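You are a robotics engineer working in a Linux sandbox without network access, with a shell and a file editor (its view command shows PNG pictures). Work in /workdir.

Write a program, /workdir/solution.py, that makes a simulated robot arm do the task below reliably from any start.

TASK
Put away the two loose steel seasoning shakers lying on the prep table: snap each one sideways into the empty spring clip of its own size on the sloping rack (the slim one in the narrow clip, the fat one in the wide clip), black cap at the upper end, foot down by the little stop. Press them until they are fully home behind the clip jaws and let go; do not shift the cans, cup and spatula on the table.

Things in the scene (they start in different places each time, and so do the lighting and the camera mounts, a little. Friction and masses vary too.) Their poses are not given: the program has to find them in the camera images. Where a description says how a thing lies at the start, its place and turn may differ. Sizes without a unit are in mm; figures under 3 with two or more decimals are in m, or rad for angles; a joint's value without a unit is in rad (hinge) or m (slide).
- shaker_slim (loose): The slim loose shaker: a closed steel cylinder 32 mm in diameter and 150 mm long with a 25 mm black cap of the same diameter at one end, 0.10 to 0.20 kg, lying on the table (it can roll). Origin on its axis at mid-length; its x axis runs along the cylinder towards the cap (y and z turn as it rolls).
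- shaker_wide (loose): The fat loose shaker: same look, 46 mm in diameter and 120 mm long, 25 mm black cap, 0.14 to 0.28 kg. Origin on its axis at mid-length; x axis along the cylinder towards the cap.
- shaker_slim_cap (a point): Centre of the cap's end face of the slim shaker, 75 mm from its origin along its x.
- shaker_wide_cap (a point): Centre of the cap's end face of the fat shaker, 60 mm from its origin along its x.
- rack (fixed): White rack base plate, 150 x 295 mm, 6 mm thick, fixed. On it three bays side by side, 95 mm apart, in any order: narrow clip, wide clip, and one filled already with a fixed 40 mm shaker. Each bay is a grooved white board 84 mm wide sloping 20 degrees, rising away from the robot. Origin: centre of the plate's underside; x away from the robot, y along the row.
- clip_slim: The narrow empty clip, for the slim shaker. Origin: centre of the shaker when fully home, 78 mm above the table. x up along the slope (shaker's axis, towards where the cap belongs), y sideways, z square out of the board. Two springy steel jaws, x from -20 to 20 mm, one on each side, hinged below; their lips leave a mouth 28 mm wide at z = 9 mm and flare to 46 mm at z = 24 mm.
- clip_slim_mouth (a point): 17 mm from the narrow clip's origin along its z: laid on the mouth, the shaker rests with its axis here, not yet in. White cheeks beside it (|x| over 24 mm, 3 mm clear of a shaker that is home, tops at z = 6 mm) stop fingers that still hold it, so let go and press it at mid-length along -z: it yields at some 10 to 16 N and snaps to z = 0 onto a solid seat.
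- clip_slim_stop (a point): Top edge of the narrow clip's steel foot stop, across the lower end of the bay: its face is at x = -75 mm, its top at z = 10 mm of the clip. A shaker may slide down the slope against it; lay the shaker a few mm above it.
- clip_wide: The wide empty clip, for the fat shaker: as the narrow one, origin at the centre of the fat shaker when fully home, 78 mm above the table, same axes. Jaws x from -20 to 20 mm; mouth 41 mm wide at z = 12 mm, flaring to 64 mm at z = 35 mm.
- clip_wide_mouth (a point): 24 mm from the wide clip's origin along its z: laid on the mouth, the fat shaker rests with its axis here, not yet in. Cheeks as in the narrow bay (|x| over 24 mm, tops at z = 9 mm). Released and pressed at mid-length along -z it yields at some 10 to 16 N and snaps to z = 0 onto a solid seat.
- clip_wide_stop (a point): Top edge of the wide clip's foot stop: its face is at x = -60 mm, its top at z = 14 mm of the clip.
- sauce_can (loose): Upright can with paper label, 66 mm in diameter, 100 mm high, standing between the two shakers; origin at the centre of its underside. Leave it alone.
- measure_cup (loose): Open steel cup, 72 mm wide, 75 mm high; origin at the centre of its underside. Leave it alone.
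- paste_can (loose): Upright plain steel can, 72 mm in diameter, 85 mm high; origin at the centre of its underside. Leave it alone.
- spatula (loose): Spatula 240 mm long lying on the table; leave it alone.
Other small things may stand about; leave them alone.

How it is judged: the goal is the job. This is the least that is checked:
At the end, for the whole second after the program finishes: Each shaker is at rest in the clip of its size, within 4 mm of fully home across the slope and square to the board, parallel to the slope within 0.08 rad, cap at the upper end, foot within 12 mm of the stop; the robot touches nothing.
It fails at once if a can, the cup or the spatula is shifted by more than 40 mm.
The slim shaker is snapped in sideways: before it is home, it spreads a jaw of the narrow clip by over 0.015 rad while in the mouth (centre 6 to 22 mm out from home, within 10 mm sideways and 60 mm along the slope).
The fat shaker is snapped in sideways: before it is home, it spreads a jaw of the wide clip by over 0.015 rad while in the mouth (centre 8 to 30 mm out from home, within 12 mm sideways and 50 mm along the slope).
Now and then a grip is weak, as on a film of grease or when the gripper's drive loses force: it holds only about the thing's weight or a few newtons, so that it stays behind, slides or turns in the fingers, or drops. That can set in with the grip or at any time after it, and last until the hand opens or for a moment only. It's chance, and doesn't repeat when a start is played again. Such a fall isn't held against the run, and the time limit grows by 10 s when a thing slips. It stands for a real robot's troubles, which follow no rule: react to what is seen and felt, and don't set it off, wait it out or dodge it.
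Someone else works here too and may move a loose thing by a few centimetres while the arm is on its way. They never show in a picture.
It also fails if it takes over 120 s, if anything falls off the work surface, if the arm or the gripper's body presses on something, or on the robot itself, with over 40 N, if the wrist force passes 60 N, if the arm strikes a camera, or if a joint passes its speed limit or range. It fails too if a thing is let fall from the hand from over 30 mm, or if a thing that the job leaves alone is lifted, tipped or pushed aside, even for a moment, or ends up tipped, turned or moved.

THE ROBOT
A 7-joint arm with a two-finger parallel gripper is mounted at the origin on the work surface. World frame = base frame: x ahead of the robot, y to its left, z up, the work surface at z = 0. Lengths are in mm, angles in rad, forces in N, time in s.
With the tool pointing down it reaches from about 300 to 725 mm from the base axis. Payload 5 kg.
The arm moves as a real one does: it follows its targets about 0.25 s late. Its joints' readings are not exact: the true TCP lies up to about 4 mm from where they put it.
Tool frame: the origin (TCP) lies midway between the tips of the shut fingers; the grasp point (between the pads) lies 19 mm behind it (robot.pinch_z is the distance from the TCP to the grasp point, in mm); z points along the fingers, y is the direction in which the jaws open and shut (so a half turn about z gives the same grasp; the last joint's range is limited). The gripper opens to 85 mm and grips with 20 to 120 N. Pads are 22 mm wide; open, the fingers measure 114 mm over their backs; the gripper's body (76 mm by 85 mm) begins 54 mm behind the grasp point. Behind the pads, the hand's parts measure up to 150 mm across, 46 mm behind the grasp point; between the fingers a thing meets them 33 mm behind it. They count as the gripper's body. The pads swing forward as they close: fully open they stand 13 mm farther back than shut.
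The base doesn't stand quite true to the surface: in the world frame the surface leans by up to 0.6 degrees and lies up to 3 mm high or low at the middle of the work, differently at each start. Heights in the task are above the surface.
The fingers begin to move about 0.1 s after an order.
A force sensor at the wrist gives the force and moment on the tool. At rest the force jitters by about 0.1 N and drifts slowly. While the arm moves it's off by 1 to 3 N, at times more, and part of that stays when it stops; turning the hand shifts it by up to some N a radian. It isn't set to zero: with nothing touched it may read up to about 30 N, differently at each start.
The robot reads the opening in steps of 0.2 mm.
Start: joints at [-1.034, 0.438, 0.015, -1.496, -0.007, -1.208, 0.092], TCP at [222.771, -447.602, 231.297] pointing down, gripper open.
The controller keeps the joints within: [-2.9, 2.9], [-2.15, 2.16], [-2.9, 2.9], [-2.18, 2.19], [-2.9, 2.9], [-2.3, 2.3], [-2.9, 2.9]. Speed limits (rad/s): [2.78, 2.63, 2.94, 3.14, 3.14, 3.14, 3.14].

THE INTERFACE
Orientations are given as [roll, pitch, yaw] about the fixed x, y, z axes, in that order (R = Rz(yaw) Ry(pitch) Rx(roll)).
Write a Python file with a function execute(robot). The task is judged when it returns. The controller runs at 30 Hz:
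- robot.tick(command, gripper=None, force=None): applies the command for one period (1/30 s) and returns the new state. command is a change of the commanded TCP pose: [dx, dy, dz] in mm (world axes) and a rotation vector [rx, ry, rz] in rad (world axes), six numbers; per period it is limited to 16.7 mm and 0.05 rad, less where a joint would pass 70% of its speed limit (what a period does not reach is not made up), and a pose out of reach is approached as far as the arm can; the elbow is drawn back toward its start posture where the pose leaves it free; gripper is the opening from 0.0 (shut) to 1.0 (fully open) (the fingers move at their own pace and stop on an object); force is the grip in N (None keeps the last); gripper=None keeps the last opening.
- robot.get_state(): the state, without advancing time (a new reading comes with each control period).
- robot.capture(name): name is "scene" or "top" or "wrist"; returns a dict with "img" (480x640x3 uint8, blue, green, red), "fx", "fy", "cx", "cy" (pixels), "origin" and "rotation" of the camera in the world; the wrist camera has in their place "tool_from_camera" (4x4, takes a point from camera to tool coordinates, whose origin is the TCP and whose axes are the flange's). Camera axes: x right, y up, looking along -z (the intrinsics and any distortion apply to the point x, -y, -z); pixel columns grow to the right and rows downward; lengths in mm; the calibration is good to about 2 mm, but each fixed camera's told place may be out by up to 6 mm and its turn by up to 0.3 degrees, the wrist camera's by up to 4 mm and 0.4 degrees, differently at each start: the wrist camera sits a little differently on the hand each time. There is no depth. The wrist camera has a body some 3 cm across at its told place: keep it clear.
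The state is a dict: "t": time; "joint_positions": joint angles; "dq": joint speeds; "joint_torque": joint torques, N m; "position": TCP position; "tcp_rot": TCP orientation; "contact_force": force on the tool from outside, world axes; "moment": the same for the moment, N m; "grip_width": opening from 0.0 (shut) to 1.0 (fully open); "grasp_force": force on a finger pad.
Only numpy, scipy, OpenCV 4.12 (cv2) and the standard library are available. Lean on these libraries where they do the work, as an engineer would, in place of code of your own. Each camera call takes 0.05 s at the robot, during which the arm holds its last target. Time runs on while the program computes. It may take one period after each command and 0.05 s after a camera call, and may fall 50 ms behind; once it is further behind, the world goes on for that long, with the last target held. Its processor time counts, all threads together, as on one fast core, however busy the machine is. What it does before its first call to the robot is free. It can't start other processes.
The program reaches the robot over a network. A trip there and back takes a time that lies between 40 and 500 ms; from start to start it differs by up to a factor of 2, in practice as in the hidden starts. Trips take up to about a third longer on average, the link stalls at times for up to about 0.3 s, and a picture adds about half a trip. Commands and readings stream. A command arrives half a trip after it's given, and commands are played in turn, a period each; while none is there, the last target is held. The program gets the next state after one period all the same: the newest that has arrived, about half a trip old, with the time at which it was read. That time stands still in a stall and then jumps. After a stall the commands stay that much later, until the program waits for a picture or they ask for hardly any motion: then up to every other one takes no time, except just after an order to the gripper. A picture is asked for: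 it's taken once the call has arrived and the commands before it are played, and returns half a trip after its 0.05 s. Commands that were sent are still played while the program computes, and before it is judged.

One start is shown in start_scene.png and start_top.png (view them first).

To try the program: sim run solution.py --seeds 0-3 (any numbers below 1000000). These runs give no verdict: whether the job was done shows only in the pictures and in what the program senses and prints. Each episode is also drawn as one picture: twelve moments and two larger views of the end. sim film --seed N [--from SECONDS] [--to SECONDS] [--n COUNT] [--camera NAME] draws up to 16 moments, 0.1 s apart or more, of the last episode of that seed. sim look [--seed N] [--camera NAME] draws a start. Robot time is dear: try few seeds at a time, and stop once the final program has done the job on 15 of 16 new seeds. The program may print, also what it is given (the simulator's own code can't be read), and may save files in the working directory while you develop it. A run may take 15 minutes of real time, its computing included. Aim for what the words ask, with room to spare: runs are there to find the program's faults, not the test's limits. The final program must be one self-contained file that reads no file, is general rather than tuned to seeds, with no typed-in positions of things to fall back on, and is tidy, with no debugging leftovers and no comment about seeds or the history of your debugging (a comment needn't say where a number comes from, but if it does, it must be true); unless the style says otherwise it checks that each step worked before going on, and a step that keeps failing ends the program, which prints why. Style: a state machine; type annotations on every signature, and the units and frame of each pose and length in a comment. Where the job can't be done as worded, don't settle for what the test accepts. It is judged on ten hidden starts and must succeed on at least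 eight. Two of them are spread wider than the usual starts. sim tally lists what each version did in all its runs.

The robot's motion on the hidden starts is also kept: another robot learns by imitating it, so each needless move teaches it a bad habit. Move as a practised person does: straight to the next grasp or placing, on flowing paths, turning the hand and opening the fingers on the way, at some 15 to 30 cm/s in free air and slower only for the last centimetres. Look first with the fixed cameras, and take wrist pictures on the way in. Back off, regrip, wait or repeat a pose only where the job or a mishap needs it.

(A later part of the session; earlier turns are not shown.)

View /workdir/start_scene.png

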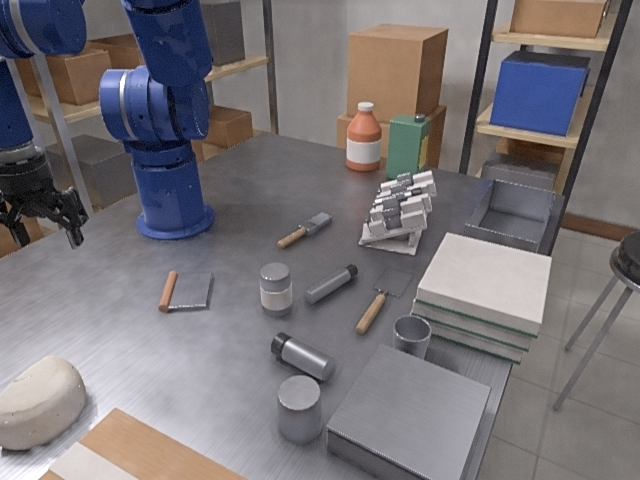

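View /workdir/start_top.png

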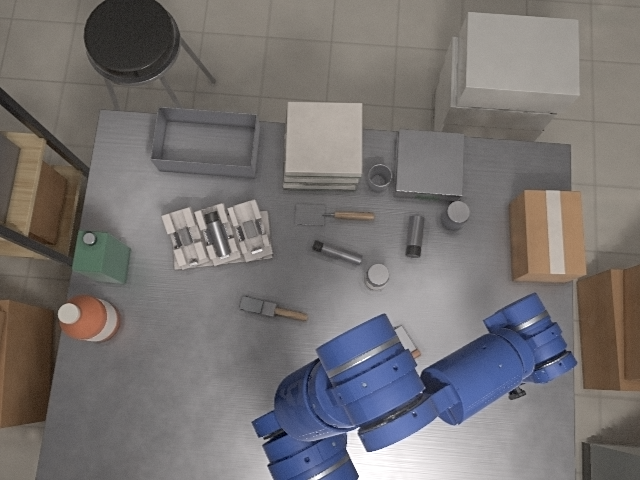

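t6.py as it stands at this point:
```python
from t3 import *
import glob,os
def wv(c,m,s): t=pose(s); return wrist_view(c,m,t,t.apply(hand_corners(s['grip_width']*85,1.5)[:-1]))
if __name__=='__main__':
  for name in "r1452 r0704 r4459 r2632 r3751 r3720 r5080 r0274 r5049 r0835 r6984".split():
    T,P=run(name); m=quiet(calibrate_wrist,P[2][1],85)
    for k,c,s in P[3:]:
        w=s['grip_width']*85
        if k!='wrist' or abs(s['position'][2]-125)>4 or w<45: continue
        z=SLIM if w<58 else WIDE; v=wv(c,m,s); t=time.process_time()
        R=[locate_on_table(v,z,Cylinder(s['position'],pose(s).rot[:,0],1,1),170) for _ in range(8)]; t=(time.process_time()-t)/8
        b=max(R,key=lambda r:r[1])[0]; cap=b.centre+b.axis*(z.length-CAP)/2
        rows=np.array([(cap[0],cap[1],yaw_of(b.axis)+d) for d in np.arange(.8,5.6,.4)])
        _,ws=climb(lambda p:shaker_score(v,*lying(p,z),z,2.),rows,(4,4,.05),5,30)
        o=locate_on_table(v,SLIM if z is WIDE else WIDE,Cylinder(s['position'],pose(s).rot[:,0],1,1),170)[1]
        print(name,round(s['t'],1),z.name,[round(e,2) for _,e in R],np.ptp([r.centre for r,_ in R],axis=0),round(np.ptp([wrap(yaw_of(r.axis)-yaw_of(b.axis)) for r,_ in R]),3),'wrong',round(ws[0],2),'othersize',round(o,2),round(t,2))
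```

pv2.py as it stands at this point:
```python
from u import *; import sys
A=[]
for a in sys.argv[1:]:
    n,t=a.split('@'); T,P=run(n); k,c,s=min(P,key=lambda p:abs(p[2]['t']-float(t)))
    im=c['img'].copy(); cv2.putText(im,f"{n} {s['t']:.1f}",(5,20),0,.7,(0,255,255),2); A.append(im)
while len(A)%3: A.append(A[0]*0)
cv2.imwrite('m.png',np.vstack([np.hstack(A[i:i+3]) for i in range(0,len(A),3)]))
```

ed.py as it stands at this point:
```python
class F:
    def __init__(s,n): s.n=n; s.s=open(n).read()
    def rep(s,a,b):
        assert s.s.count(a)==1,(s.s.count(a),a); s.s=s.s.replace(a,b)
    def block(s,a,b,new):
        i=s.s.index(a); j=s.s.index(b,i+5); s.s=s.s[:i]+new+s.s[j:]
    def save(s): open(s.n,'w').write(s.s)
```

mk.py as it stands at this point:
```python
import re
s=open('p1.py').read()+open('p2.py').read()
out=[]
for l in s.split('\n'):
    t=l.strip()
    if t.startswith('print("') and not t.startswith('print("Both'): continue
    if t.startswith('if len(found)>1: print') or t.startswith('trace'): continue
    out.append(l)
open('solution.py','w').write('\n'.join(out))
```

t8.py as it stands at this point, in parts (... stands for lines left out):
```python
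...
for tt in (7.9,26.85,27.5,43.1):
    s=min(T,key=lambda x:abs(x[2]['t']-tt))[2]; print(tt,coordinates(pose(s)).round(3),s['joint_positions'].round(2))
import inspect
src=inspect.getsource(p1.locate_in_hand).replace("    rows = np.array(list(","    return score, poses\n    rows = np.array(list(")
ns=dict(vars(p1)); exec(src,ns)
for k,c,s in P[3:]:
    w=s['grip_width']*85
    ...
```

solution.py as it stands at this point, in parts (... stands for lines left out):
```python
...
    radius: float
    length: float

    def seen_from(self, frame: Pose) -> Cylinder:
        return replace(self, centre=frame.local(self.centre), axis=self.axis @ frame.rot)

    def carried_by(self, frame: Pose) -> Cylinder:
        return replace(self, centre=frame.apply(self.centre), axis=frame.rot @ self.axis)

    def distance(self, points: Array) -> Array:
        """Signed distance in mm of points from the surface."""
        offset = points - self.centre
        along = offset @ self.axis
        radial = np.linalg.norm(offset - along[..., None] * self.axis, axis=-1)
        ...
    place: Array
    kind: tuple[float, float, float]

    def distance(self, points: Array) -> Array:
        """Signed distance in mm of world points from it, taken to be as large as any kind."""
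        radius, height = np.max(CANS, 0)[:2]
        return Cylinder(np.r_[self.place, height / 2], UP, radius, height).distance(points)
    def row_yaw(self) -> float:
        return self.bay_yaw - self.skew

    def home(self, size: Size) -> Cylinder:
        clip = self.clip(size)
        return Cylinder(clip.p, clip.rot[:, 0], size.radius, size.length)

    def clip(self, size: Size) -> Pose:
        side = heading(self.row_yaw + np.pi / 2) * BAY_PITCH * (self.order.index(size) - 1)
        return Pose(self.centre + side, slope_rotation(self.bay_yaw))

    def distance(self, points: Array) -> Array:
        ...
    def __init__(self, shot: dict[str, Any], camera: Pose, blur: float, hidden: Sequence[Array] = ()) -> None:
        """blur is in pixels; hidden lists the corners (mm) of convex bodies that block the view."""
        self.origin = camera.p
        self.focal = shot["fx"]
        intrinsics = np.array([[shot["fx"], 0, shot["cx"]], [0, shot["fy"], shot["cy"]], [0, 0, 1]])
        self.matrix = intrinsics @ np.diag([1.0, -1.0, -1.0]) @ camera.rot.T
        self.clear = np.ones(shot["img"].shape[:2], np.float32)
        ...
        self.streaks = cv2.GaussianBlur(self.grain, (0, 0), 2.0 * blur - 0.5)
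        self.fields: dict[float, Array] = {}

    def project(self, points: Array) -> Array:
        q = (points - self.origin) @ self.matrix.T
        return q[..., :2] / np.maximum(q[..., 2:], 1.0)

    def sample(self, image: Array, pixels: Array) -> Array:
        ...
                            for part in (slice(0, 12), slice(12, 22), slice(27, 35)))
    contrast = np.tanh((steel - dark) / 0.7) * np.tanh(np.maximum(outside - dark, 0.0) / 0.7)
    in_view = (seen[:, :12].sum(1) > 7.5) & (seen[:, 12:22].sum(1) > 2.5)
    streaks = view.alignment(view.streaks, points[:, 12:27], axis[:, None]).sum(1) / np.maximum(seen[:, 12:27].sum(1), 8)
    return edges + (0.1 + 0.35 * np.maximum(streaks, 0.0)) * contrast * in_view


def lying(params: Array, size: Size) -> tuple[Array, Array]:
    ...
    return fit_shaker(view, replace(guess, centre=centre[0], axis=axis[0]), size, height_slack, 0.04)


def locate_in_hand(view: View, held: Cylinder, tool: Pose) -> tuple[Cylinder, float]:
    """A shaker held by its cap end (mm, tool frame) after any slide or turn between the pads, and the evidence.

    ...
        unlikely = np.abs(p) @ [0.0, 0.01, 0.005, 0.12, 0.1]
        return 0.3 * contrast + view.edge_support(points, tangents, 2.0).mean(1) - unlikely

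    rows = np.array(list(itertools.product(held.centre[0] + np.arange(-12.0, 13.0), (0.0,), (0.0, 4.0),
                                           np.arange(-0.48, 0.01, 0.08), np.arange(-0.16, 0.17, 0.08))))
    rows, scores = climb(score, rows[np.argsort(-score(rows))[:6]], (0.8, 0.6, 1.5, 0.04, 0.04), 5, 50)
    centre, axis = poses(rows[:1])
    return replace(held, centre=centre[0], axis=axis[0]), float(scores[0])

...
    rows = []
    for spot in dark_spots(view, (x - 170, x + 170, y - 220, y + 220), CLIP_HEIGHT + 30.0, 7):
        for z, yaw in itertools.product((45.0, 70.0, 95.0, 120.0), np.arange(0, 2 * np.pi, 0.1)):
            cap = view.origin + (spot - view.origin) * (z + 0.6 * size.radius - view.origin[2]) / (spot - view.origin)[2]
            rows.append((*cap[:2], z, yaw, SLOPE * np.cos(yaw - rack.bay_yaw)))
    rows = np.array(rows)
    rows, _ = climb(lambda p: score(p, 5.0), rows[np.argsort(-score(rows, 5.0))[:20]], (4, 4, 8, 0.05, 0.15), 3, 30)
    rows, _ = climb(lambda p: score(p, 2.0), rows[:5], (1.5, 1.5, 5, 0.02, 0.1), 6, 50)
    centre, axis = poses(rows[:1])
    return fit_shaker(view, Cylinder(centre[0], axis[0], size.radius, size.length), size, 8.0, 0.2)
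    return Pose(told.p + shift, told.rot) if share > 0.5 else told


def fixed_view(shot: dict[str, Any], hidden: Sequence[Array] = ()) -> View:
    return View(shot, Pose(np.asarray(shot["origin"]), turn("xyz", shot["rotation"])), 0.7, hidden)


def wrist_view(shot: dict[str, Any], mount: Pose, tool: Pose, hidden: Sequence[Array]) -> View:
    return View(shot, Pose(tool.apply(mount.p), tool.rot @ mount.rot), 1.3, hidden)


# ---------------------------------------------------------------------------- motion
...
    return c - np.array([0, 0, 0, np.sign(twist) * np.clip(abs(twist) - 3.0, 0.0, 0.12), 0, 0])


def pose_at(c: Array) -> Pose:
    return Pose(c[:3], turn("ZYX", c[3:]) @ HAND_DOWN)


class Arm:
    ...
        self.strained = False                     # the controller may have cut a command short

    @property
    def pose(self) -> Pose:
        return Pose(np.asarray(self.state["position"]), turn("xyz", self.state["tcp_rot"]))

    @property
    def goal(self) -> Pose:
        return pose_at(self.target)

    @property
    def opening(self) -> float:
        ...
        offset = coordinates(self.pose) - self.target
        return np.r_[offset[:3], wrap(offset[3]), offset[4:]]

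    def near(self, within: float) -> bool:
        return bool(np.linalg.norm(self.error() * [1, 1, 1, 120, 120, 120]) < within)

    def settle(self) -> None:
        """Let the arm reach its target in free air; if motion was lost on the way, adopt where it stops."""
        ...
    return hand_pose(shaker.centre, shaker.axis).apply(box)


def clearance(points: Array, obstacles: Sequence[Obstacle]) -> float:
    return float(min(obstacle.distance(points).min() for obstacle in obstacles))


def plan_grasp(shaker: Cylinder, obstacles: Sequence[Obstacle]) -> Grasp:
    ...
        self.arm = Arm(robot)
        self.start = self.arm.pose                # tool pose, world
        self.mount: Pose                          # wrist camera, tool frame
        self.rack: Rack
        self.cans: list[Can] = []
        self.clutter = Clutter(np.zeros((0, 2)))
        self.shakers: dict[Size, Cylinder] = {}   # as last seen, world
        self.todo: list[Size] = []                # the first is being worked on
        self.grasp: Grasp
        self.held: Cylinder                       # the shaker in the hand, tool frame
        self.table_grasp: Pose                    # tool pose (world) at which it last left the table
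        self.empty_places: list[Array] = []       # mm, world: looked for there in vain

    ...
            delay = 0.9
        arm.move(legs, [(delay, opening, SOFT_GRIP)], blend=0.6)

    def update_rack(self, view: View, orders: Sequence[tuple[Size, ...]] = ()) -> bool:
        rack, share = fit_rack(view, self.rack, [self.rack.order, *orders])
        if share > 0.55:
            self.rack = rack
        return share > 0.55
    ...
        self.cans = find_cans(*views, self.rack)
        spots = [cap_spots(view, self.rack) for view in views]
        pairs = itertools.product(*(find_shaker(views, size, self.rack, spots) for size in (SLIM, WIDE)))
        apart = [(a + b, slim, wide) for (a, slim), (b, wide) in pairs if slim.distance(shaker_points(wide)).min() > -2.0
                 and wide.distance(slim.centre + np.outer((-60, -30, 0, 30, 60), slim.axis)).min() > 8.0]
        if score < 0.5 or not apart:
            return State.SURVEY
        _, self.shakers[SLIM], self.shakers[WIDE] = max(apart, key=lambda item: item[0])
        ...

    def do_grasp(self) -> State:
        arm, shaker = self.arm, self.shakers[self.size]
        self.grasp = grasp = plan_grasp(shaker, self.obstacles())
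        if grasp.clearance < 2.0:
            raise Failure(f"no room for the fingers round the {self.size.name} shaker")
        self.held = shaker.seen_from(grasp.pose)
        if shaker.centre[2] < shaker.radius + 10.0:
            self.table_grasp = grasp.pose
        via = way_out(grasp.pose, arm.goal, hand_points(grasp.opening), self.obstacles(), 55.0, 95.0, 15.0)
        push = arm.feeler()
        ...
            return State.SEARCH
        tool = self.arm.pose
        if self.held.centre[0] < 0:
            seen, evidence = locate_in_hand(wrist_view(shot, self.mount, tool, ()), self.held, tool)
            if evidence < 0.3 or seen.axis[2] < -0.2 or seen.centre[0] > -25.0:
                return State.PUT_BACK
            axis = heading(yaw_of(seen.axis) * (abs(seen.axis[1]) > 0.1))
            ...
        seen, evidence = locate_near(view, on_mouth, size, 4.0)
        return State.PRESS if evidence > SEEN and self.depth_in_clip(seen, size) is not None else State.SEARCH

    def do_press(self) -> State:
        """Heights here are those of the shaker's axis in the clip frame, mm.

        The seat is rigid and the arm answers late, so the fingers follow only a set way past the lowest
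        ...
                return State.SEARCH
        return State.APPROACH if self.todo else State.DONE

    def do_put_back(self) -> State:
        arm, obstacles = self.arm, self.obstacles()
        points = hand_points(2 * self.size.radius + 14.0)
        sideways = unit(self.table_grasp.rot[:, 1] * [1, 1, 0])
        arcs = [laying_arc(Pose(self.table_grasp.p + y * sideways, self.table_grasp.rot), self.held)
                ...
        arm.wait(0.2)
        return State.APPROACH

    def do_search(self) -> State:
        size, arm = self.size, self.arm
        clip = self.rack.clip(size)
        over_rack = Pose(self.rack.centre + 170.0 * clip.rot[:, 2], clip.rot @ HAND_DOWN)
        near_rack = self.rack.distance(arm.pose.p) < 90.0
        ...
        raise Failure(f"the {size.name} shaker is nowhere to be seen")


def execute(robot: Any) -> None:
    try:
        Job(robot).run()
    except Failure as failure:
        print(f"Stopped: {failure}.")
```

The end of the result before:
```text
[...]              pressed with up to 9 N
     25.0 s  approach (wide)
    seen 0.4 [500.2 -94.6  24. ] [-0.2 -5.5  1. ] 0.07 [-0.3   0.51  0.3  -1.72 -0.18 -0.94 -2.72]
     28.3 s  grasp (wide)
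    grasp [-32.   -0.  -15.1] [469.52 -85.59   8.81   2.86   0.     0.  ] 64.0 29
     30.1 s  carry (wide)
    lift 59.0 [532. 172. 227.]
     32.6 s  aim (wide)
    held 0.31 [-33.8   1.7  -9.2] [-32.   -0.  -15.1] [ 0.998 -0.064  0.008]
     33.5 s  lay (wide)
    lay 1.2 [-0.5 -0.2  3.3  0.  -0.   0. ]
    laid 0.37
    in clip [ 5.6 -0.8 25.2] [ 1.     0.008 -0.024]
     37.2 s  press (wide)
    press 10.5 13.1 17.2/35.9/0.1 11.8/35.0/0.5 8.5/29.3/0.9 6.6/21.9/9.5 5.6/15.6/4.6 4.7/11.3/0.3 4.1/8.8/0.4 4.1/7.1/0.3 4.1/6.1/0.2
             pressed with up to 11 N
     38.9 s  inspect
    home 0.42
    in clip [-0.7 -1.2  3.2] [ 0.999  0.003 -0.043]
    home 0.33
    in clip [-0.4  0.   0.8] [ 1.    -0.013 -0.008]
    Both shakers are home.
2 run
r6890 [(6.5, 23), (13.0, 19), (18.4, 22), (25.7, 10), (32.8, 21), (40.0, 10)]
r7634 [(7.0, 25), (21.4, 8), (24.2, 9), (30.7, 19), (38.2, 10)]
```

```bash
cd /workdir && cat > t11.py <<'E'
from t6 import *
import pickle,inspect
D=pickle.load(open('held.pkl','rb'))[7:]
for name in 'r3689 r4818 r7465 r9842 r4859 r6890 r7634'.split():
    T,P=run(name); m=quiet(calibrate_wrist,P[2][1],85)
    for k,c,s in P[3:]:
        w=s['grip_width']*85
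        if k=='wrist' and s['position'][1]>90 and abs(s['tcp_rot'][1])>.2 and 25<w<48: D.append((name,c,s,m))
src=inspect.getsource(p1.locate_in_hand).replace("    rows = np.array(list(","    return score, poses\n    rows = np.array(list(")
ns=dict(vars(p1)); exec(src,ns)
for name,c,s,m in D:
    w=s['grip_width']*85; z=SLIM if w<38 else WIDE; t=pose(s); g=Cylinder(np.array([-32 if s['t']<60 else -44,0,-.55*z.radius-pad_setback(2*z.radius)]),np.array([1.,0,0]),z.radius,z.length)
    v=wrist_view(c,m,t,[]); r,e=locate_in_hand(v,g,t); score,poses=ns['locate_in_hand'](v,g,t)
    rows=np.array(list(itertools.product(np.arange(-52.,-24,2),(0,),(0,4),np.arange(-2.1,-.5,.05),(0,))))
    sc=lambda p:score(p)+.12*np.abs(p[:,3])
    q,f=climb(sc,rows[np.argsort(-sc(rows))[:4]],(1,.6,1.5,.03,.03),5,40)
    print(name,round(s['t']),z.name,f"{r.centre[0]:.1f} {r.axis[2]:.2f} e{e:.2f} | ",q[0].round(2),f"{f[0]:.2f}  diff {e-f[0]:.2f}")
E
OMP_NUM_THREADS=1 python3 t11.py; python3 pv2.py r7634@33.4 r7634@15.2 r6890@15.2
```

View /workdir/m.png

```text
r3482 14 wide -32.9 -0.03 e0.42 |  [-33.27   1.5   -0.2   -0.54   0.06] 0.29  diff 0.13
r3482 31 wide -34.0 0.04 e0.39 |  [-37.87   0.01  -1.41  -1.19  -0.01] 0.24  diff 0.15
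r1452 10 slim -35.3 0.01 e0.54 |  [-46.8   -0.17   0.9   -1.14   0.09] 0.27  diff 0.27
r1452 27 slim -35.3 0.02 e0.54 |  [-30.24   0.77   0.09  -0.5    0.  ] 0.27  diff 0.27
r1452 43 slim -34.6 0.03 e0.52 |  [-47.13   0.33   0.32  -1.15   0.07] 0.29  diff 0.23
r6543 10 wide -33.1 0.03 e0.40 |  [-31.19   0.6   -2.95  -1.24   0.03] 0.34  diff 0.06
r6543 27 wide -34.2 0.04 e0.39 |  [-32.8    0.66  -4.34  -1.24   0.02] 0.34  diff 0.05
r6543 44 wide -34.4 0.04 e0.39 |  [-30.12   1.    -2.12  -1.26  -0.01] 0.33  diff 0.06
r3141 14 wide -34.9 -0.03 e0.47 |  [-53.47   0.81   1.32  -1.96  -0.07] 0.32  diff 0.14
r3141 28 slim -34.9 0.03 e0.51 |  [-47.23   0.71   0.45  -1.15  -0.  ] 0.27  diff 0.24
r5380 10 slim -38.7 0.01 e0.57 |  [-29.14   0.06   1.37  -0.73   0.  ] 0.27  diff 0.30
r5380 24 wide -35.8 0.02 e0.47 |  [-37.1    1.34   1.55  -0.8    0.  ] 0.35  diff 0.12
r8592 10 wide -35.4 0.01 e0.49 |  [-36.14   1.07   4.09  -0.79   0.01] 0.33  diff 0.16
r8592 25 slim -34.3 -0.03 e0.52 |  [-33.29   0.85  -0.73  -1.25   0.03] 0.28  diff 0.24
r8592 42 slim -33.9 -0.02 e0.53 |  [-34.94   0.24  -1.07  -1.25   0.05] 0.26  diff 0.27
r0704 12 wide -34.3 0.01 e0.51 |  [-33.55   1.29   3.12  -0.81   0.01] 0.29  diff 0.22
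r0704 31 wide -37.9 -0.22 e0.18 |  [-49.82  -0.93   0.07  -1.63  -0.05] 0.28  diff -0.10
r0704 46 slim -36.4 0.01 e0.51 |  [-45.17   0.36  -1.32  -1.19   0.04] 0.28  diff 0.23
r6984 20 slim -37.9 0.03 e0.48 |  [-45.36   0.69  -0.62  -1.16   0.05] 0.33  diff 0.15
r6984 34 wide -36.8 -0.12 e0.40 |  [-36.     1.63   1.64  -0.72   0.02] 0.34  diff 0.06
r6984 49 wide -34.4 0.02 e0.42 |  [-32.13   0.95  -2.5   -1.27   0.08] 0.30  diff 0.11
r0835 11 wide -38.5 -0.00 e0.46 |  [-44.52   0.44   6.04  -0.87   0.01] 0.33  diff 0.13
r0835 26 slim -37.3 -0.07 e0.52 |  [-46.86  -0.31   0.57  -1.15   0.06] 0.24  diff 0.28
r4459 11 slim -37.1 -0.00 e0.59 |  [-28.61   0.22   0.72  -0.67   0.  ] 0.24  diff 0.35
r4459 24 wide -33.2 0.02 e0.60 |  [-48.52   0.8    1.77  -0.48   0.05] 0.27  diff 0.33
r5049 11 wide -31.6 0.02 e0.48 |  [-32.05   0.32  -3.97  -1.23   0.07] 0.31  diff 0.18
r5049 24 slim -31.5 0.02 e0.47 |  [-44.9   -0.32  -1.01  -1.21   0.08] 0.31  diff 0.16
r0274 12 wide -33.9 -0.00 e0.52 |  [-27.98   0.42  -0.42  -1.3    0.09] 0.30  diff 0.22
r0274 26 slim -31.8 0.03 e0.48 |  [-38.64   0.27  -2.63  -1.2    0.09] 0.35  diff 0.13
r5080 11 slim -36.1 0.00 e0.48 |  [-44.93   0.62   0.43  -1.16  -0.01] 0.23  diff 0.24
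r5080 25 wide -34.2 -0.00 e0.36 |  [-28.77   0.5   -1.99  -1.29  -0.02] 0.27  diff 0.09
r3720 12 slim -33.7 0.00 e0.53 |  [-28.69  -0.45  -1.56  -0.49   0.01] 0.24  diff 0.29
r3720 28 wide -36.4 0.02 e0.39 |  [-50.74  -0.12  -0.25  -2.11  -0.06] 0.31  diff 0.09
r3751 11 slim -32.7 0.02 e0.48 |  [-39.82   0.59  -3.3   -1.19   0.02] 0.28  diff 0.19
r3751 26 wide -32.9 -0.09 e0.39 |  [-29.52   0.08  -1.11  -1.3    0.02] 0.23  diff 0.15
r2632 12 wide -36.2 0.00 e0.40 |  [-36.51   1.43   0.64  -0.75  -0.  ] 0.33  diff 0.07
r2632 27 slim -34.8 -0.00 e0.53 |  [-37.94   0.47  -1.92  -1.21   0.04] 0.28  diff 0.26
r2298 12 slim -35.9 0.00 e0.55 |  [-44.78  -0.15   3.03  -1.16   0.11] 0.24  diff 0.30
r2298 25 wide -33.9 0.03 e0.40 |  [-28.24   1.28  -1.9   -1.27  -0.  ] 0.24  diff 0.16
r5021 13 wide -36.9 -0.15 e0.38 |  [-33.54   1.59   1.21  -0.75   0.06] 0.35  diff 0.04
r5021 31 wide -32.6 -0.01 e0.36 |  [-38.17  -0.01  -4.51  -1.19   0.02] 0.23  diff 0.12
r5021 47 wide -33.1 0.00 e0.37 |  [-39.79   0.56  -2.71  -1.18  -0.04] 0.26  diff 0.12
r5021 63 slim -46.6 0.04 e0.48 |  [-46.74   0.11  -1.16  -1.16   0.06] 0.29  diff 0.20
r3689 23 wide -39.2 -0.14 e0.21 |  [-49.1    0.65  -0.05  -1.54  -0.  ] 0.29  diff -0.08
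r3689 37 slim -33.9 0.01 e0.53 |  [-24.96  -0.2    0.1   -0.65   0.02] 0.23  diff 0.30
r4818 21 slim -32.2 -0.07 e0.08 |  [-46.46  -0.1   -0.04  -1.14   0.1 ] 0.23  diff -0.16
r4818 45 wide -34.9 0.00 e0.35 |  [-42.29  -0.06   0.56  -0.7    0.02] 0.20  diff 0.15
r7465 12 slim -45.4 0.04 e0.23 |  [-35.37  -0.01  -2.87  -1.13   0.05] 0.18  diff 0.05
r7465 23 slim -30.9 0.01 e0.56 |  [-42.84  -0.35  -1.24  -1.16   0.13] 0.27  diff 0.30
r7465 36 wide -33.0 0.02 e0.53 |  [-34.47   0.85  -0.09  -0.55   0.05] 0.34  diff 0.19
r9842 12 wide -41.5 0.02 e0.22 |  [-48.9   -0.75   0.86  -0.96   0.04] 0.45  diff -0.23
r9842 29 wide -34.9 0.02 e0.51 |  [-34.11   1.09   0.52  -0.72   0.07] 0.30  diff 0.21
r9842 44 slim -34.6 0.02 e0.54 |  [-29.54   0.46  -0.9   -0.55  -0.  ] 0.22  diff 0.32
r4859 13 wide -35.7 -0.08 e0.41 |  [-33.17   0.45  -1.46  -0.73   0.02] 0.29  diff 0.12
r4859 28 slim -34.9 0.03 e0.46 |  [-36.79   0.58  -0.14  -1.21   0.03] 0.26  diff 0.20
r6890 11 wide -31.5 0.01 e0.47 |  [-42.2    0.16   3.16  -1.32   0.04] 0.25  diff 0.22
r6890 21 wide -44.3 -0.01 e0.12 |  [-27.73   1.42  -1.75  -1.24  -0.02] 0.20  diff -0.08
r6890 35 slim -34.9 -0.00 e0.11 |  [-38.5    0.68  -1.47  -1.2    0.03] 0.28  diff -0.17
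r7634 12 slim -36.7 0.02 e0.44 |  [-46.62  -0.17  -1.94  -1.23   0.06] 0.20  diff 0.23
r7634 19 slim -29.7 -0.02 e0.12 |  [-51.28  -0.23   0.09  -1.15   0.04] 0.20  diff -0.08
r7634 34 wide -34.0 0.01 e0.31 |  [-52.74   0.47   0.9   -1.07   0.04] 0.26  diff 0.05
```

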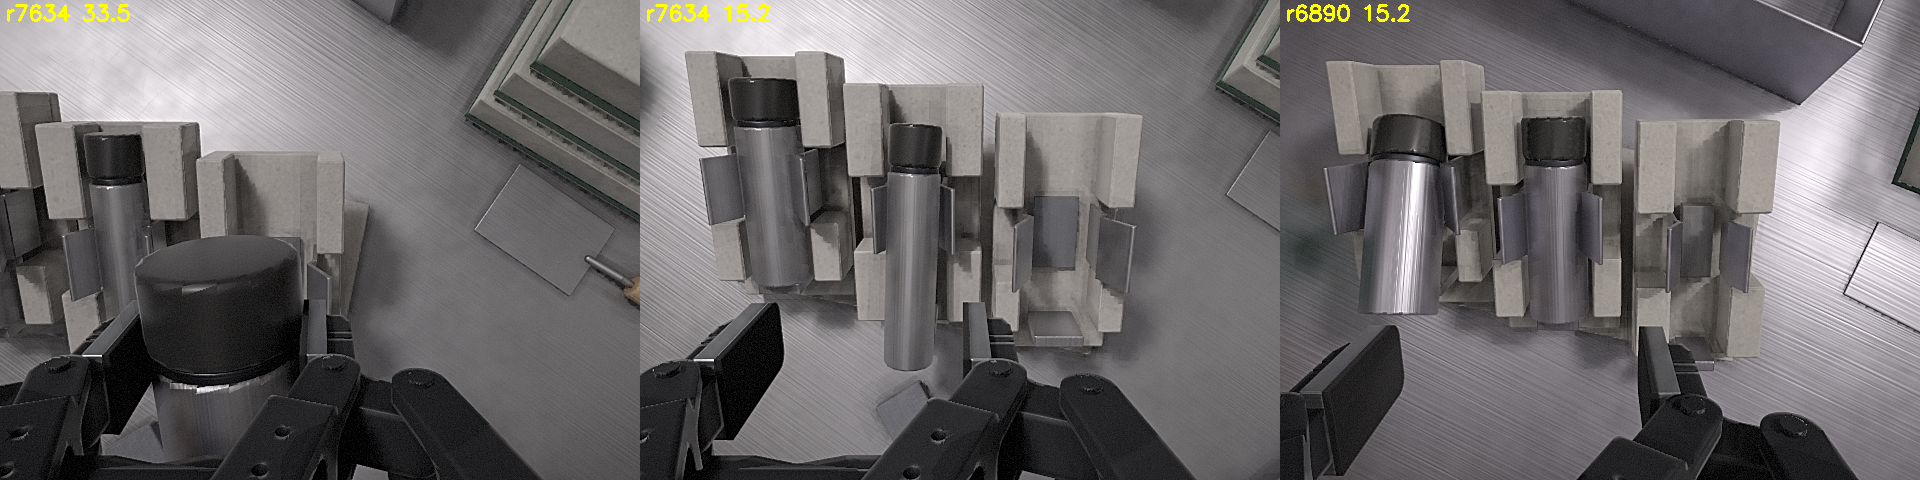

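```bash
cd /workdir && cat > e.py <<'E'
from ed import F
f=F('p1.py')
f.block("    rows = np.array(list(itertools.product(held.centre[0] + np.arange(-12.0, 13.0)","    centre, axis = poses(rows[:1])",'''    level = (np.arange(-12.0, 13.0), (0.0,), (0.0, 4.0), np.arange(-0.48, 0.01, 0.08), np.arange(-0.16, 0.17, 0.08))
    dangling = (np.arange(-20.0, 9.0, 2.0), (0.0,), (2.0,), np.arange(-1.8, -0.5, 0.05), (0.0,))
    starts = []
    for grid, keep in ((level, 6), (dangling, 3)):
        rows = np.array(list(itertools.product(*grid))) + [held.centre[0], 0, 0, 0, 0]
        starts.append(rows[np.argsort(-score(rows))[:keep]])
    rows, scores = climb(score, np.vstack(starts), (0.8, 0.6, 1.5, 0.04, 0.04), 5, 50)
''')
f.rep('''        self.focal = shot["fx"]\n''','')
f.rep('''    streaks = view.alignment(view.streaks, points[:, 12:27], axis[:, None]).sum(1) / np.maximum(seen[:, 12:27].sum(1), 8)
''','''    streaks = view.alignment(view.streaks, points[:, 12:27], axis[:, None]).sum(1)
    streaks = streaks / np.maximum(seen[:, 12:27].sum(1), 8)
''')
f.rep('''            cap = view.origin + (spot - view.origin) * (z + 0.6 * size.radius - view.origin[2]) / (spot - view.origin)[2]
''','''            ray = spot - view.origin
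            cap = view.origin + ray * (z + 0.6 * size.radius - view.origin[2]) / ray[2]
''')
f.rep('''    def home(self, size: Size) -> Cylinder:
''','''    def home(self, size: Size) -> Cylinder:
        """The shaker of a size when it is home (mm, world)."""
''')
f.rep('''    def clip(self, size: Size) -> Pose:
''','''    def clip(self, size: Size) -> Pose:
        """The clip frame of a bay (mm, world)."""
''')
f.rep('''    def project(self, points: Array) -> Array:
''','''    def project(self, points: Array) -> Array:
        """Pixels of points (mm) given in the same frame as the camera's pose."""
''')
f.rep('''    def seen_from(self, frame: Pose) -> Cylinder:
''','''    def seen_from(self, frame: Pose) -> Cylinder:
        """From the world into a frame."""
''')
f.rep('''    def carried_by(self, frame: Pose) -> Cylinder:
''','''    def carried_by(self, frame: Pose) -> Cylinder:
        """From a frame into the world."""
''')
f.rep('''    def distance(self, points: Array) -> Array:
        across =''','''    def distance(self, points: Array) -> Array:
        """Distance in mm of world points from it; sideways it counts up to 60 mm."""
        across =''')
f.rep('''hidden: Sequence[Array] = ()) -> View:
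''','''hidden: Sequence[Array] = ()) -> View:
    """A fixed camera's picture, in the world."""
''')
f.rep('''hidden: Sequence[Array]) -> View:
''','''hidden: Sequence[Array]) -> View:
    """A wrist picture in the world, given the camera in the tool frame and the tool in the world (mm)."""
''')
f.save()
f=F('p2.py')
f.rep("evidence < 0.3 or seen.axis[2]","evidence < SEEN + 0.04 or seen.axis[2]")
f.rep('''        apart = [(a + b, slim, wide) for (a, slim), (b, wide) in pairs if slim.distance(shaker_points(wide)).min() > -2.0
''','''        apart = [(a + b, slim, wide) for (a, slim), (b, wide) in pairs
                 if slim.distance(shaker_points(wide)).min() > -2.0
''')
f.rep('''def pose_at(c: Array) -> Pose:
''','''def pose_at(c: Array) -> Pose:
    """The tool pose (mm, world) with the given `coordinates`."""
''')
f.rep('''obstacles: Sequence[Obstacle]) -> float:
''','''obstacles: Sequence[Obstacle]) -> float:
    """Least distance (mm) of world points from the obstacles."""
''')
f.rep('''    def pose(self) -> Pose:
''','''    def pose(self) -> Pose:
        """The tool as measured (mm, world)."""
''')
f.rep('''    def goal(self) -> Pose:
''','''    def goal(self) -> Pose:
        """The tool as commanded (mm, world)."""
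''')
f.rep('''    def near(self, within: float) -> bool:
''','''    def near(self, within: float) -> bool:
        """Whether the hand is within so many mm of its target; a turn counts as it moves a point 120 mm out."""
''')
f.rep('''= ()) -> bool:
        rack, share''','''= ()) -> bool:
        """Refine the rack from a wrist picture, also trying other orders of bays; False if it does not show."""
        rack, share''')
f.rep('''def execute(robot: Any) -> None:
''','''def execute(robot: Any) -> None:
    """Do the job, or print why it cannot be done."""
''')
f.rep('''    def do_press(self) -> State:
        """Heights here''','''    def do_press(self) -> State:
        """Heights here''')
f.rep('''    def do_search(self) -> State:
''','''    def do_search(self) -> State:
        """Look from up to three vantage points, with the wrist camera and with the fixed ones."""
''')
f.rep('''    def do_put_back(self) -> State:
''','''    def do_put_back(self) -> State:
        """Lay the shaker down where it came from, low end first, to take it afresh."""
''')
f.rep('''        self.rack: Rack
''','''        self.rack: Rack                           # as last seen, world
''')
f.rep('''        self.grasp: Grasp
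''','')
f.rep("self.grasp = grasp = plan_grasp","grasp = plan_grasp")
f.rep('''        self.table_grasp: Pose                    # tool''','''        self.table_grasp: Pose                    # tool''')
f.rep('''        if shaker.centre[2] < shaker.radius + 10.0:
''','''        if shaker.centre[2] < shaker.radius + 15.0:
''')
f.save()
E
python3 e.py; grep -n "self.grasp\b" p2.py; python3 mk.py; awk 'length>120{print FILENAME":"FNR": "length}' solution.py; python3 - <<'E'
s=open('/workdir/t11.py').read(); s=s[:s.index("src=inspect")]+'''
for name,c,s,m in D:
    w=s['grip_width']*85; z=SLIM if w<38 else WIDE; t=pose(s); g=Cylinder(np.array([-32 if s['t']<60 else -44,0,-.55*z.radius-pad_setback(2*z.radius)]),np.array([1.,0,0]),z.radius,z.length)
    v=wrist_view(c,m,t,[]); R=[locate_in_hand(v,g,t) for _ in range(3)]
    if any(e<.33 or r.axis[2]<-.1 for r,e in R): print(name,round(s['t']),z.name,*[f"{r.centre[0]:.1f} {r.axis[2]:.2f} e{e:.2f} |" for r,e in R])
'''
open('/workdir/t12.py','w').write(s)
E
OMP_NUM_THREADS=1 python3 t12.py; sed -n '/^class State/,$p' solution.py
```

```text
r0704 31 wide -40.0 -0.17 e0.18 | -39.5 -0.18 e0.18 | -38.3 -0.22 e0.18 |
r6984 34 wide -37.3 -0.15 e0.40 | -36.7 -0.12 e0.40 | -36.8 -0.12 e0.40 |
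r5021 13 wide -36.6 -0.15 e0.38 | -36.8 -0.14 e0.38 | -36.7 -0.15 e0.38 |
r3689 23 wide -39.1 -0.14 e0.22 | -37.8 -0.18 e0.21 | -39.8 -0.13 e0.21 |
r4818 21 slim -19.0 -0.91 e0.10 | -19.2 -0.91 e0.09 | -18.4 -0.91 e0.09 |
r7465 12 slim -45.3 0.06 e0.23 | -45.0 0.06 e0.23 | -45.3 0.06 e0.24 |
r9842 12 wide -28.9 -0.82 e0.34 | -28.3 -0.82 e0.34 | -28.9 -0.81 e0.34 |
r6890 21 wide -44.4 -0.01 e0.12 | -44.2 -0.01 e0.12 | -44.2 -0.00 e0.12 |
r6890 35 slim -13.5 -0.93 e0.13 | -13.8 -0.93 e0.13 | -13.7 -0.93 e0.13 |
r7634 19 slim -29.9 -0.01 e0.12 | -29.5 -0.03 e0.11 | -29.4 -0.01 e0.13 |
r7634 34 wide -33.8 0.01 e0.31 | -34.2 0.01 e0.31 | -34.3 0.00 e0.32 |
class State(Enum):
    SURVEY = auto()       # find everything with the fixed cameras
    APPROACH = auto()     # go above the next shaker and find it with the wrist camera
    GRASP = auto()        # lower the open fingers round it
    CARRY = auto()        # close on it, lift it and take it above its clip
    AIM = auto()          # see how it is held and where the clip is
    LAY = auto()          # lay it on the mouth, let go and see that it lies right
    PRESS = auto()        # snap it in with the shut fingers
    INSPECT = auto()      # draw back and see that the shakers are home
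    PUT_BACK = auto()     # mishap: it turned in the fingers
    SEARCH = auto()       # mishap: it is not where it should be
    DONE = auto()


class Job:
    """The state machine: each state's method does one step, checks it and names the next state."""

    def __init__(self, robot: Any) -> None:
        self.arm = Arm(robot)
        self.start = self.arm.pose                # tool pose, world
        self.mount: Pose                          # wrist camera, tool frame
        self.rack: Rack                           # as last seen, world
        self.cans: list[Can] = []
        self.clutter = Clutter(np.zeros((0, 2)))
        self.shakers: dict[Size, Cylinder] = {}   # as last seen, world
        self.todo: list[Size] = []                # the first is being worked on
        self.held: Cylinder                       # the shaker in the hand, tool frame
        self.table_grasp: Pose                    # tool pose (world) at which it last left the table
        self.empty_places: list[Array] = []       # mm, world: looked for there in vain

    def run(self) -> None:
        state, tries = State.SURVEY, Counter()
        while state is not State.DONE:
            name = state.name.lower() + "".join(f" ({size.name} shaker)" for size in self.todo[:1])
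            tries[name] += 1
            if tries[name] > MAX_TRIES + 3 * (state is State.APPROACH):
                raise Failure(f"{name} keeps failing")
            print(f"{self.arm.state['t']:5.1f} s  {name}")
            state = getattr(self, "do_" + state.name.lower())()
        print("Both shakers are home.")

    # ------------------------------------------------------------------ helpers

    @property
    def size(self) -> Size:
        return self.todo[0]

    def other_shakers(self) -> list[Cylinder]:
        return [shaker for size, shaker in self.shakers.items() if size not in self.todo[:1]]

    def obstacles(self) -> list[Obstacle]:
        """Everything known but the shaker being worked on."""
        return [self.rack, *self.cans, self.clutter, *self.other_shakers()]

    def wrist_picture(self) -> dict[str, Any]:
        self.arm.settle()
        return self.arm.shoot("wrist")

    def view_of(self, shot: dict[str, Any], *hidden: Array) -> View:
        """The wrist picture just taken, less the fingers and any other bodies given by their corners (mm, world)."""
        fingers = self.arm.pose.apply(hand_corners(self.arm.opening, 1.5)[:-1])
        return wrist_view(shot, self.mount, self.arm.pose, [*fingers, *hidden])

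    def look(self) -> View:
        return self.view_of(self.wrist_picture())

    def travel(self, goal: Pose, opening: float) -> None:
        """Take the empty hand to a pose and an opening (mm), first drawing it back if it is down among things."""
        arm, legs, delay = self.arm, [(goal, CRUISE)], 0.0
        points = hand_points(arm.opening)
        if arm.goal.p[2] < LOOK_HEIGHT - 15.0 or clearance(arm.goal.apply(points), self.obstacles()) < 25.0:
            legs.insert(0, (way_out(arm.goal, goal, points, self.obstacles(), 45.0), 180.0))
            delay = 0.9
        arm.move(legs, [(delay, opening, SOFT_GRIP)], blend=0.6)

    def update_rack(self, view: View, orders: Sequence[tuple[Size, ...]] = ()) -> bool:
        """Refine the rack from a wrist picture, also trying other orders of bays; False if it does not show."""
        rack, share = fit_rack(view, self.rack, [self.rack.order, *orders])
        if share > 0.55:
            self.rack = rack
        return share > 0.55

    def depth_in_clip(self, shaker: Cylinder, size: Size) -> float | None:
        """How far out from home (mm) a shaker is, if it lies in line with its clip and its foot by the stop."""
        local = shaker.seen_from(self.rack.clip(size))
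        x, y, z = local.centre
        in_line = abs(y) < 6.0 and z < size.mouth + 8.0 and local.axis[0] > 0.99
        return float(z) if in_line and -4.0 < x < 10.5 + 0.35 * z else None

    def hand_empty(self) -> bool:
        return self.arm.opening < 2 * self.size.radius - 7.0

    def laying_pose(self) -> Pose:
        """The tool pose (world) that puts the held shaker on the mouth of its clip."""
        size, clip = self.size, self.rack.clip(self.size)
        height = max(size.mouth + 2.0 + self.held.centre[2], size.cheek + CHEEK_GAP - pad_setback(2 * size.radius))
        along = FOOT_GAP - self.held.centre @ self.held.axis
        return Pose(clip.apply([along, 0.0, height]), clip.rot @ HAND_DOWN @ turn("z", -yaw_of(self.held.axis)))

    def pressing_pose(self, height: float, x: float = 0.0) -> Pose:
        """The tool pose (world) with the shut tips on a shaker whose axis is at x and height (mm, clip frame)."""
        clip = self.rack.clip(self.size)
        return Pose(clip.apply([x, 0.0, height + self.size.radius]), clip.rot @ HAND_DOWN)

    # ------------------------------------------------------------------ states

    def do_survey(self) -> State:
        views = [fixed_view(self.arm.shoot(name)) for name in ("top", "scene")]
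        self.mount = calibrate_wrist(self.arm.shoot("wrist"), self.arm.opening)
        self.rack, score = find_rack(views[0])
        self.cans = find_cans(*views, self.rack)
        spots = [cap_spots(view, self.rack) for view in views]
        pairs = itertools.product(*(find_shaker(views, size, self.rack, spots) for size in (SLIM, WIDE)))
        apart = [(a + b, slim, wide) for (a, slim), (b, wide) in pairs
                 if slim.distance(shaker_points(wide)).min() > -2.0
                 and wide.distance(slim.centre + np.outer((-60, -30, 0, 30, 60), slim.axis)).min() > 8.0]
        if score < 0.5 or not apart:
            return State.SURVEY
        _, self.shakers[SLIM], self.shakers[WIDE] = max(apart, key=lambda item: item[0])
        self.todo = sorted(self.shakers, key=lambda size: np.linalg.norm(self.shakers[size].centre - self.start.p))
        return State.APPROACH

    def do_approach(self) -> State:
        expected = self.shakers[self.size]
        above = hand_pose(np.r_[expected.centre[:2], LOOK_HEIGHT], expected.axis)
        self.travel(above, 2 * self.size.radius + 18.0)
        view = self.look()
        seen, evidence = locate_on_table(view, self.size, expected, 170.0)
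        if evidence < 0.3 and len(self.todo) == 2:
            other, its_evidence = locate_on_table(view, self.todo[1], expected, 170.0)
            if its_evidence > evidence + 0.08 and expected.distance(other.centre) < 10.0:      # sizes were mixed up
                self.shakers[self.size] = replace(self.shakers[self.todo[1]], radius=seen.radius, length=seen.length)
                self.todo.reverse()
                seen, evidence = other, its_evidence
        if evidence < SEEN:
            self.empty_places.append(expected.centre)
            return State.SEARCH
        self.shakers[self.size] = seen
        if seen.axis @ expected.axis < 0.6 or np.linalg.norm(seen.centre - expected.centre) > 70.0:
            return State.APPROACH
        self.cans = [refind_can(view, can) if can.distance(seen.centre) < 110.0 else can for can in self.cans]
        self.clutter = find_clutter(view, seen)
        return State.GRASP

    def do_grasp(self) -> State:
        arm, shaker = self.arm, self.shakers[self.size]
        grasp = plan_grasp(shaker, self.obstacles())
        if grasp.clearance < 2.0:
            raise Failure(f"no room for the fingers round the {self.size.name} shaker")
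        self.held = shaker.seen_from(grasp.pose)
        if shaker.centre[2] < shaker.radius + 15.0:
            self.table_grasp = grasp.pose
        via = way_out(grasp.pose, arm.goal, hand_points(grasp.opening), self.obstacles(), 55.0, 95.0, 15.0)
        push = arm.feeler()
        legs = [(via, 220.0), (grasp.pose.shifted(z=-18.0), 160.0), (grasp.pose, 60.0)]
        if arm.move(legs, [(0.0, grasp.opening, SOFT_GRIP)], stop=lambda: push() > 12.0):
            arm.wait(1.5, lambda: arm.near(5.0) or push() > 12.0)
        if push() > 12.0 or not arm.near(8.0):
            arm.recoil()
            return State.SEARCH
        return State.CARRY

    def do_carry(self) -> State:
        arm = self.arm
        # In a weak grip the shaker may swing down about the pads; the way leaves just enough room for that too.
        dangling = replace(self.held, centre=(self.held.centre[2] + abs(self.held.centre[0]) - 15.0) * UP, axis=UP)
        load = np.vstack([hand_points(2 * self.size.radius), shaker_points(self.held), shaker_points(dangling)])
        aim = self.laying_pose().shifted(z=-AIM_HEIGHT)
        via = way_out(arm.goal, aim, load, self.obstacles(), 50.0, 190.0, 18.0)
        # Closing pads swing forward and press the shaker on the table. So they close softly as the lift is ordered,
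        # take hold just before the lagging arm rises, and tighten once the shaker is off the table.
        fingers = [(0.05, 0.0, SOFT_GRIP), (0.45, 0.0, FIRM_GRIP)]
        kept = arm.move([(via, 200.0), (aim, CRUISE)], fingers, stop=self.hand_empty, blend=0.6)
        return State.AIM if kept else State.SEARCH

    def do_aim(self) -> State:
        shot = self.wrist_picture()
        if self.hand_empty():
            return State.SEARCH
        tool = self.arm.pose
        if self.held.centre[0] < 0:
            seen, evidence = locate_in_hand(wrist_view(shot, self.mount, tool, ()), self.held, tool)
            if evidence < SEEN + 0.04 or seen.axis[2] < -0.2 or seen.centre[0] > -25.0:
                return State.PUT_BACK
            axis = heading(yaw_of(seen.axis) * (abs(seen.axis[1]) > 0.1))
            self.held = replace(self.held, centre=seen.centre[0] * axis + self.held.centre[2] * UP, axis=axis)
        view, before = self.view_of(shot, tool.apply(shaker_points(self.held))), self.rack.order
        swapped = tuple({SLIM: WIDE, WIDE: SLIM}.get(size, size) for size in before)
        if self.update_rack(view, [swapped] * (len(self.todo) - 1)) and self.rack.order == before:
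            return State.LAY
        self.arm.move([(self.laying_pose().shifted(x=-20.0, z=-AIM_HEIGHT - 25.0), CRUISE)])
        return State.AIM

    def do_lay(self) -> State:
        size, arm, lay = self.size, self.arm, self.laying_pose()
        push = arm.feeler()

        def trouble() -> bool:
            return push() > 22.0 or self.hand_empty()

        if arm.move([(lay.shifted(z=-32.0), 200.0), (lay.shifted(z=-10.0), 90.0), (lay, 35.0)], stop=trouble):
            arm.wait(1.0, lambda: arm.near(4.0) or trouble())
        if trouble():
            arm.recoil()
            return State.SEARCH if self.hand_empty() else State.PUT_BACK
        arm.order = (2 * size.radius + 12.0, SOFT_GRIP)
        arm.wait(0.1)
        over, x = size.mouth + 12.0, self.rack.clip(size).local(lay.p)[0]
        arm.move([(self.pressing_pose(over, x), 130.0), (self.pressing_pose(over), 110.0)],
                 [(0.55, 0.0, SOFT_GRIP)], blend=0.3)
        view = self.look()
        self.update_rack(view)
        on_mouth = replace(self.rack.home(size), centre=self.rack.clip(size).apply([0.0, 0.0, size.mouth]))
        seen, evidence = locate_near(view, on_mouth, size, 4.0)
        return State.PRESS if evidence > SEEN and self.depth_in_clip(seen, size) is not None else State.SEARCH

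    def do_press(self) -> State:
        """Heights here are those of the shaker's axis in the clip frame, mm.

        The seat is rigid and the arm answers late, so the fingers follow only a set way past the lowest
        height at which the jaws still resisted. The shaker is home when it has run ahead of them.
        """
        size, arm, clip = self.size, self.arm, self.rack.clip(self.size)
        over = size.mouth + 12.0
        if np.linalg.norm(arm.goal.p - self.pressing_pose(over).p) > 8.0:
            arm.move([(self.pressing_pose(over), 120.0)], [(0.0, 0.0, SOFT_GRIP)])
            arm.settle()
        if not arm.wait(1.5, lambda: arm.opening < 12.0):
            raise Failure("the fingers do not shut")
        push = arm.feeler()
        start, drift = clip.local(arm.goal.p)[2] - size.radius, arm.target - coordinates(self.pressing_pose(over))
        drift[:3] -= (start - over) * clip.rot[:, 2]
        height, speed, resisted, peak = start, 0.0, np.inf, 0.0
        for i in range(round(5.0 / PERIOD)):
            end = min(5.5, max(resisted - 0.39 * size.radius, min(2.0, resisted - 1.2)))
            speed = min(speed + 10.0, 45.0, 4.0 * (height - end) + 5.0)
            height = max(height - speed * PERIOD, end)
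            arm.tick(coordinates(self.pressing_pose(height)) + drift * max(0.0, 1.0 - i / 6))
            at, peak = clip.local(arm.pose.p)[2] - size.radius, max(peak, push())
            if push() > 2.0:
                resisted = min(resisted, at)
            elif at < end + 2.0:
                break
            if push() > 24.0:
                arm.recoil()
                break
        if at > 8.5:
            return State.SEARCH
        print(f"         pressed with up to {peak:.0f} N")
        self.shakers[size] = self.rack.home(size)
        self.todo.pop(0)
        return State.APPROACH if self.todo and peak > 4.0 else State.INSPECT

    def do_inspect(self) -> State:
        placed = [size for size in self.shakers if size not in self.todo]
        clip = self.rack.clip(placed[0])
        middle = np.mean([self.rack.clip(size).p for size in placed], 0)
        self.travel(Pose(middle + 115.0 * clip.rot[:, 2], clip.rot @ HAND_DOWN), 0.0)
        view = self.look()
        self.update_rack(view)
        for size in placed:
            seen, evidence = locate_near(view, self.rack.home(size), size, 6.0)
            depth = self.depth_in_clip(seen, size)
            if evidence < SEEN or depth is None or depth > size.mouth - 4.0:
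                self.todo.insert(0, size)
                return State.SEARCH
        return State.APPROACH if self.todo else State.DONE

    def do_put_back(self) -> State:
        """Lay the shaker down where it came from, low end first, to take it afresh."""
        arm, obstacles = self.arm, self.obstacles()
        points = hand_points(2 * self.size.radius + 14.0)
        sideways = unit(self.table_grasp.rot[:, 1] * [1, 1, 0])
        arcs = [laying_arc(Pose(self.table_grasp.p + y * sideways, self.table_grasp.rot), self.held)
                for y in (0.0, -15.0, 15.0, -30.0, 30.0)]
        arc = max(arcs, key=lambda poses: min(20.0, clearance(np.vstack([p.apply(points) for p in poses]), obstacles)))
        height = arc[0].p[2] + 125.0
        here, there = (Pose(np.r_[pose.p[:2], height], pose.rot) for pose in (arm.goal, arc[0]))
        if not arm.move([(here, 180.0), (there, CRUISE), (arc[0].shifted(z=-45.0), 200.0)], stop=self.hand_empty):
            return State.SEARCH
        arm.order = (2 * self.size.radius - 0.8, SOFT_GRIP)      # a loose hold, in which it can turn back
        arm.settle()
        arm.move([(pose, 70.0) for pose in arc], stop=self.hand_empty)
        arm.wait(1.0, lambda: arm.near(4.0))
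        if self.hand_empty():
            return State.SEARCH
        self.shakers[self.size] = self.held.carried_by(arc[-1])
        arm.order = (2 * self.size.radius + 12.0, SOFT_GRIP)
        arm.wait(0.2)
        return State.APPROACH

    def do_search(self) -> State:
        """Look from up to three vantage points, with the wrist camera and with the fixed ones."""
        size, arm = self.size, self.arm
        clip = self.rack.clip(size)
        over_rack = Pose(self.rack.centre + 170.0 * clip.rot[:, 2], clip.rot @ HAND_DOWN)
        near_rack = self.rack.distance(arm.pose.p) < 90.0
        here = hand_pose(np.r_[arm.pose.p[:2], 210.0], unit(arm.pose.rot[:, 0] * [1, 1, 0]))
        for vantage in ([over_rack] if near_rack else [here]) + [self.start, over_rack]:
            self.travel(vantage, 2 * size.radius + 24.0)
            known = [shaker_points(other) for other in (self.rack.home(FILLED), *self.other_shakers())]
            view = self.view_of(self.wrist_picture(), *known)
            seen, evidence = locate_on_table(view, size, replace(self.shakers[size], centre=arm.pose.p), 280.0)
            if evidence > SEEN + 0.06 and clearance(seen.centre, self.obstacles()) > 0.6 * size.radius:
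                self.shakers[size] = seen
                return State.APPROACH
            if vantage is over_rack:
                self.update_rack(view)
                seen, evidence = locate_on_rack(view, size, self.rack)
                if evidence > SEEN + 0.08 and self.rack.distance(seen.centre) < size.radius + 10.0:
                    self.shakers[size] = seen
                    return State.GRASP if self.depth_in_clip(seen, size) is None else State.PRESS
            hand = arm.pose.apply(hand_corners(arm.opening, 10.0))
            views = [fixed_view(arm.shoot(name), hand) for name in ("top", "scene")]
            for evidence, seen in find_shaker(views, size, self.rack, [cap_spots(v, self.rack) for v in views]):
                new = all(np.linalg.norm(seen.centre - place) > 40.0 for place in self.empty_places)
                ends = seen.centre + np.outer((-0.4, 0.0, 0.4), seen.axis) * size.length
                if evidence > 0.55 and new and clearance(ends, self.obstacles()) > 0.0:
                    self.shakers[size] = seen
                    return State.APPROACH
        raise Failure(f"the {size.name} shaker is nowhere to be seen")


def execute(robot: Any) -> None:
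    """Do the job, or print why it cannot be done."""
    try:
        Job(robot).run()
    except Failure as failure:
        print(f"Stopped: {failure}.")
```

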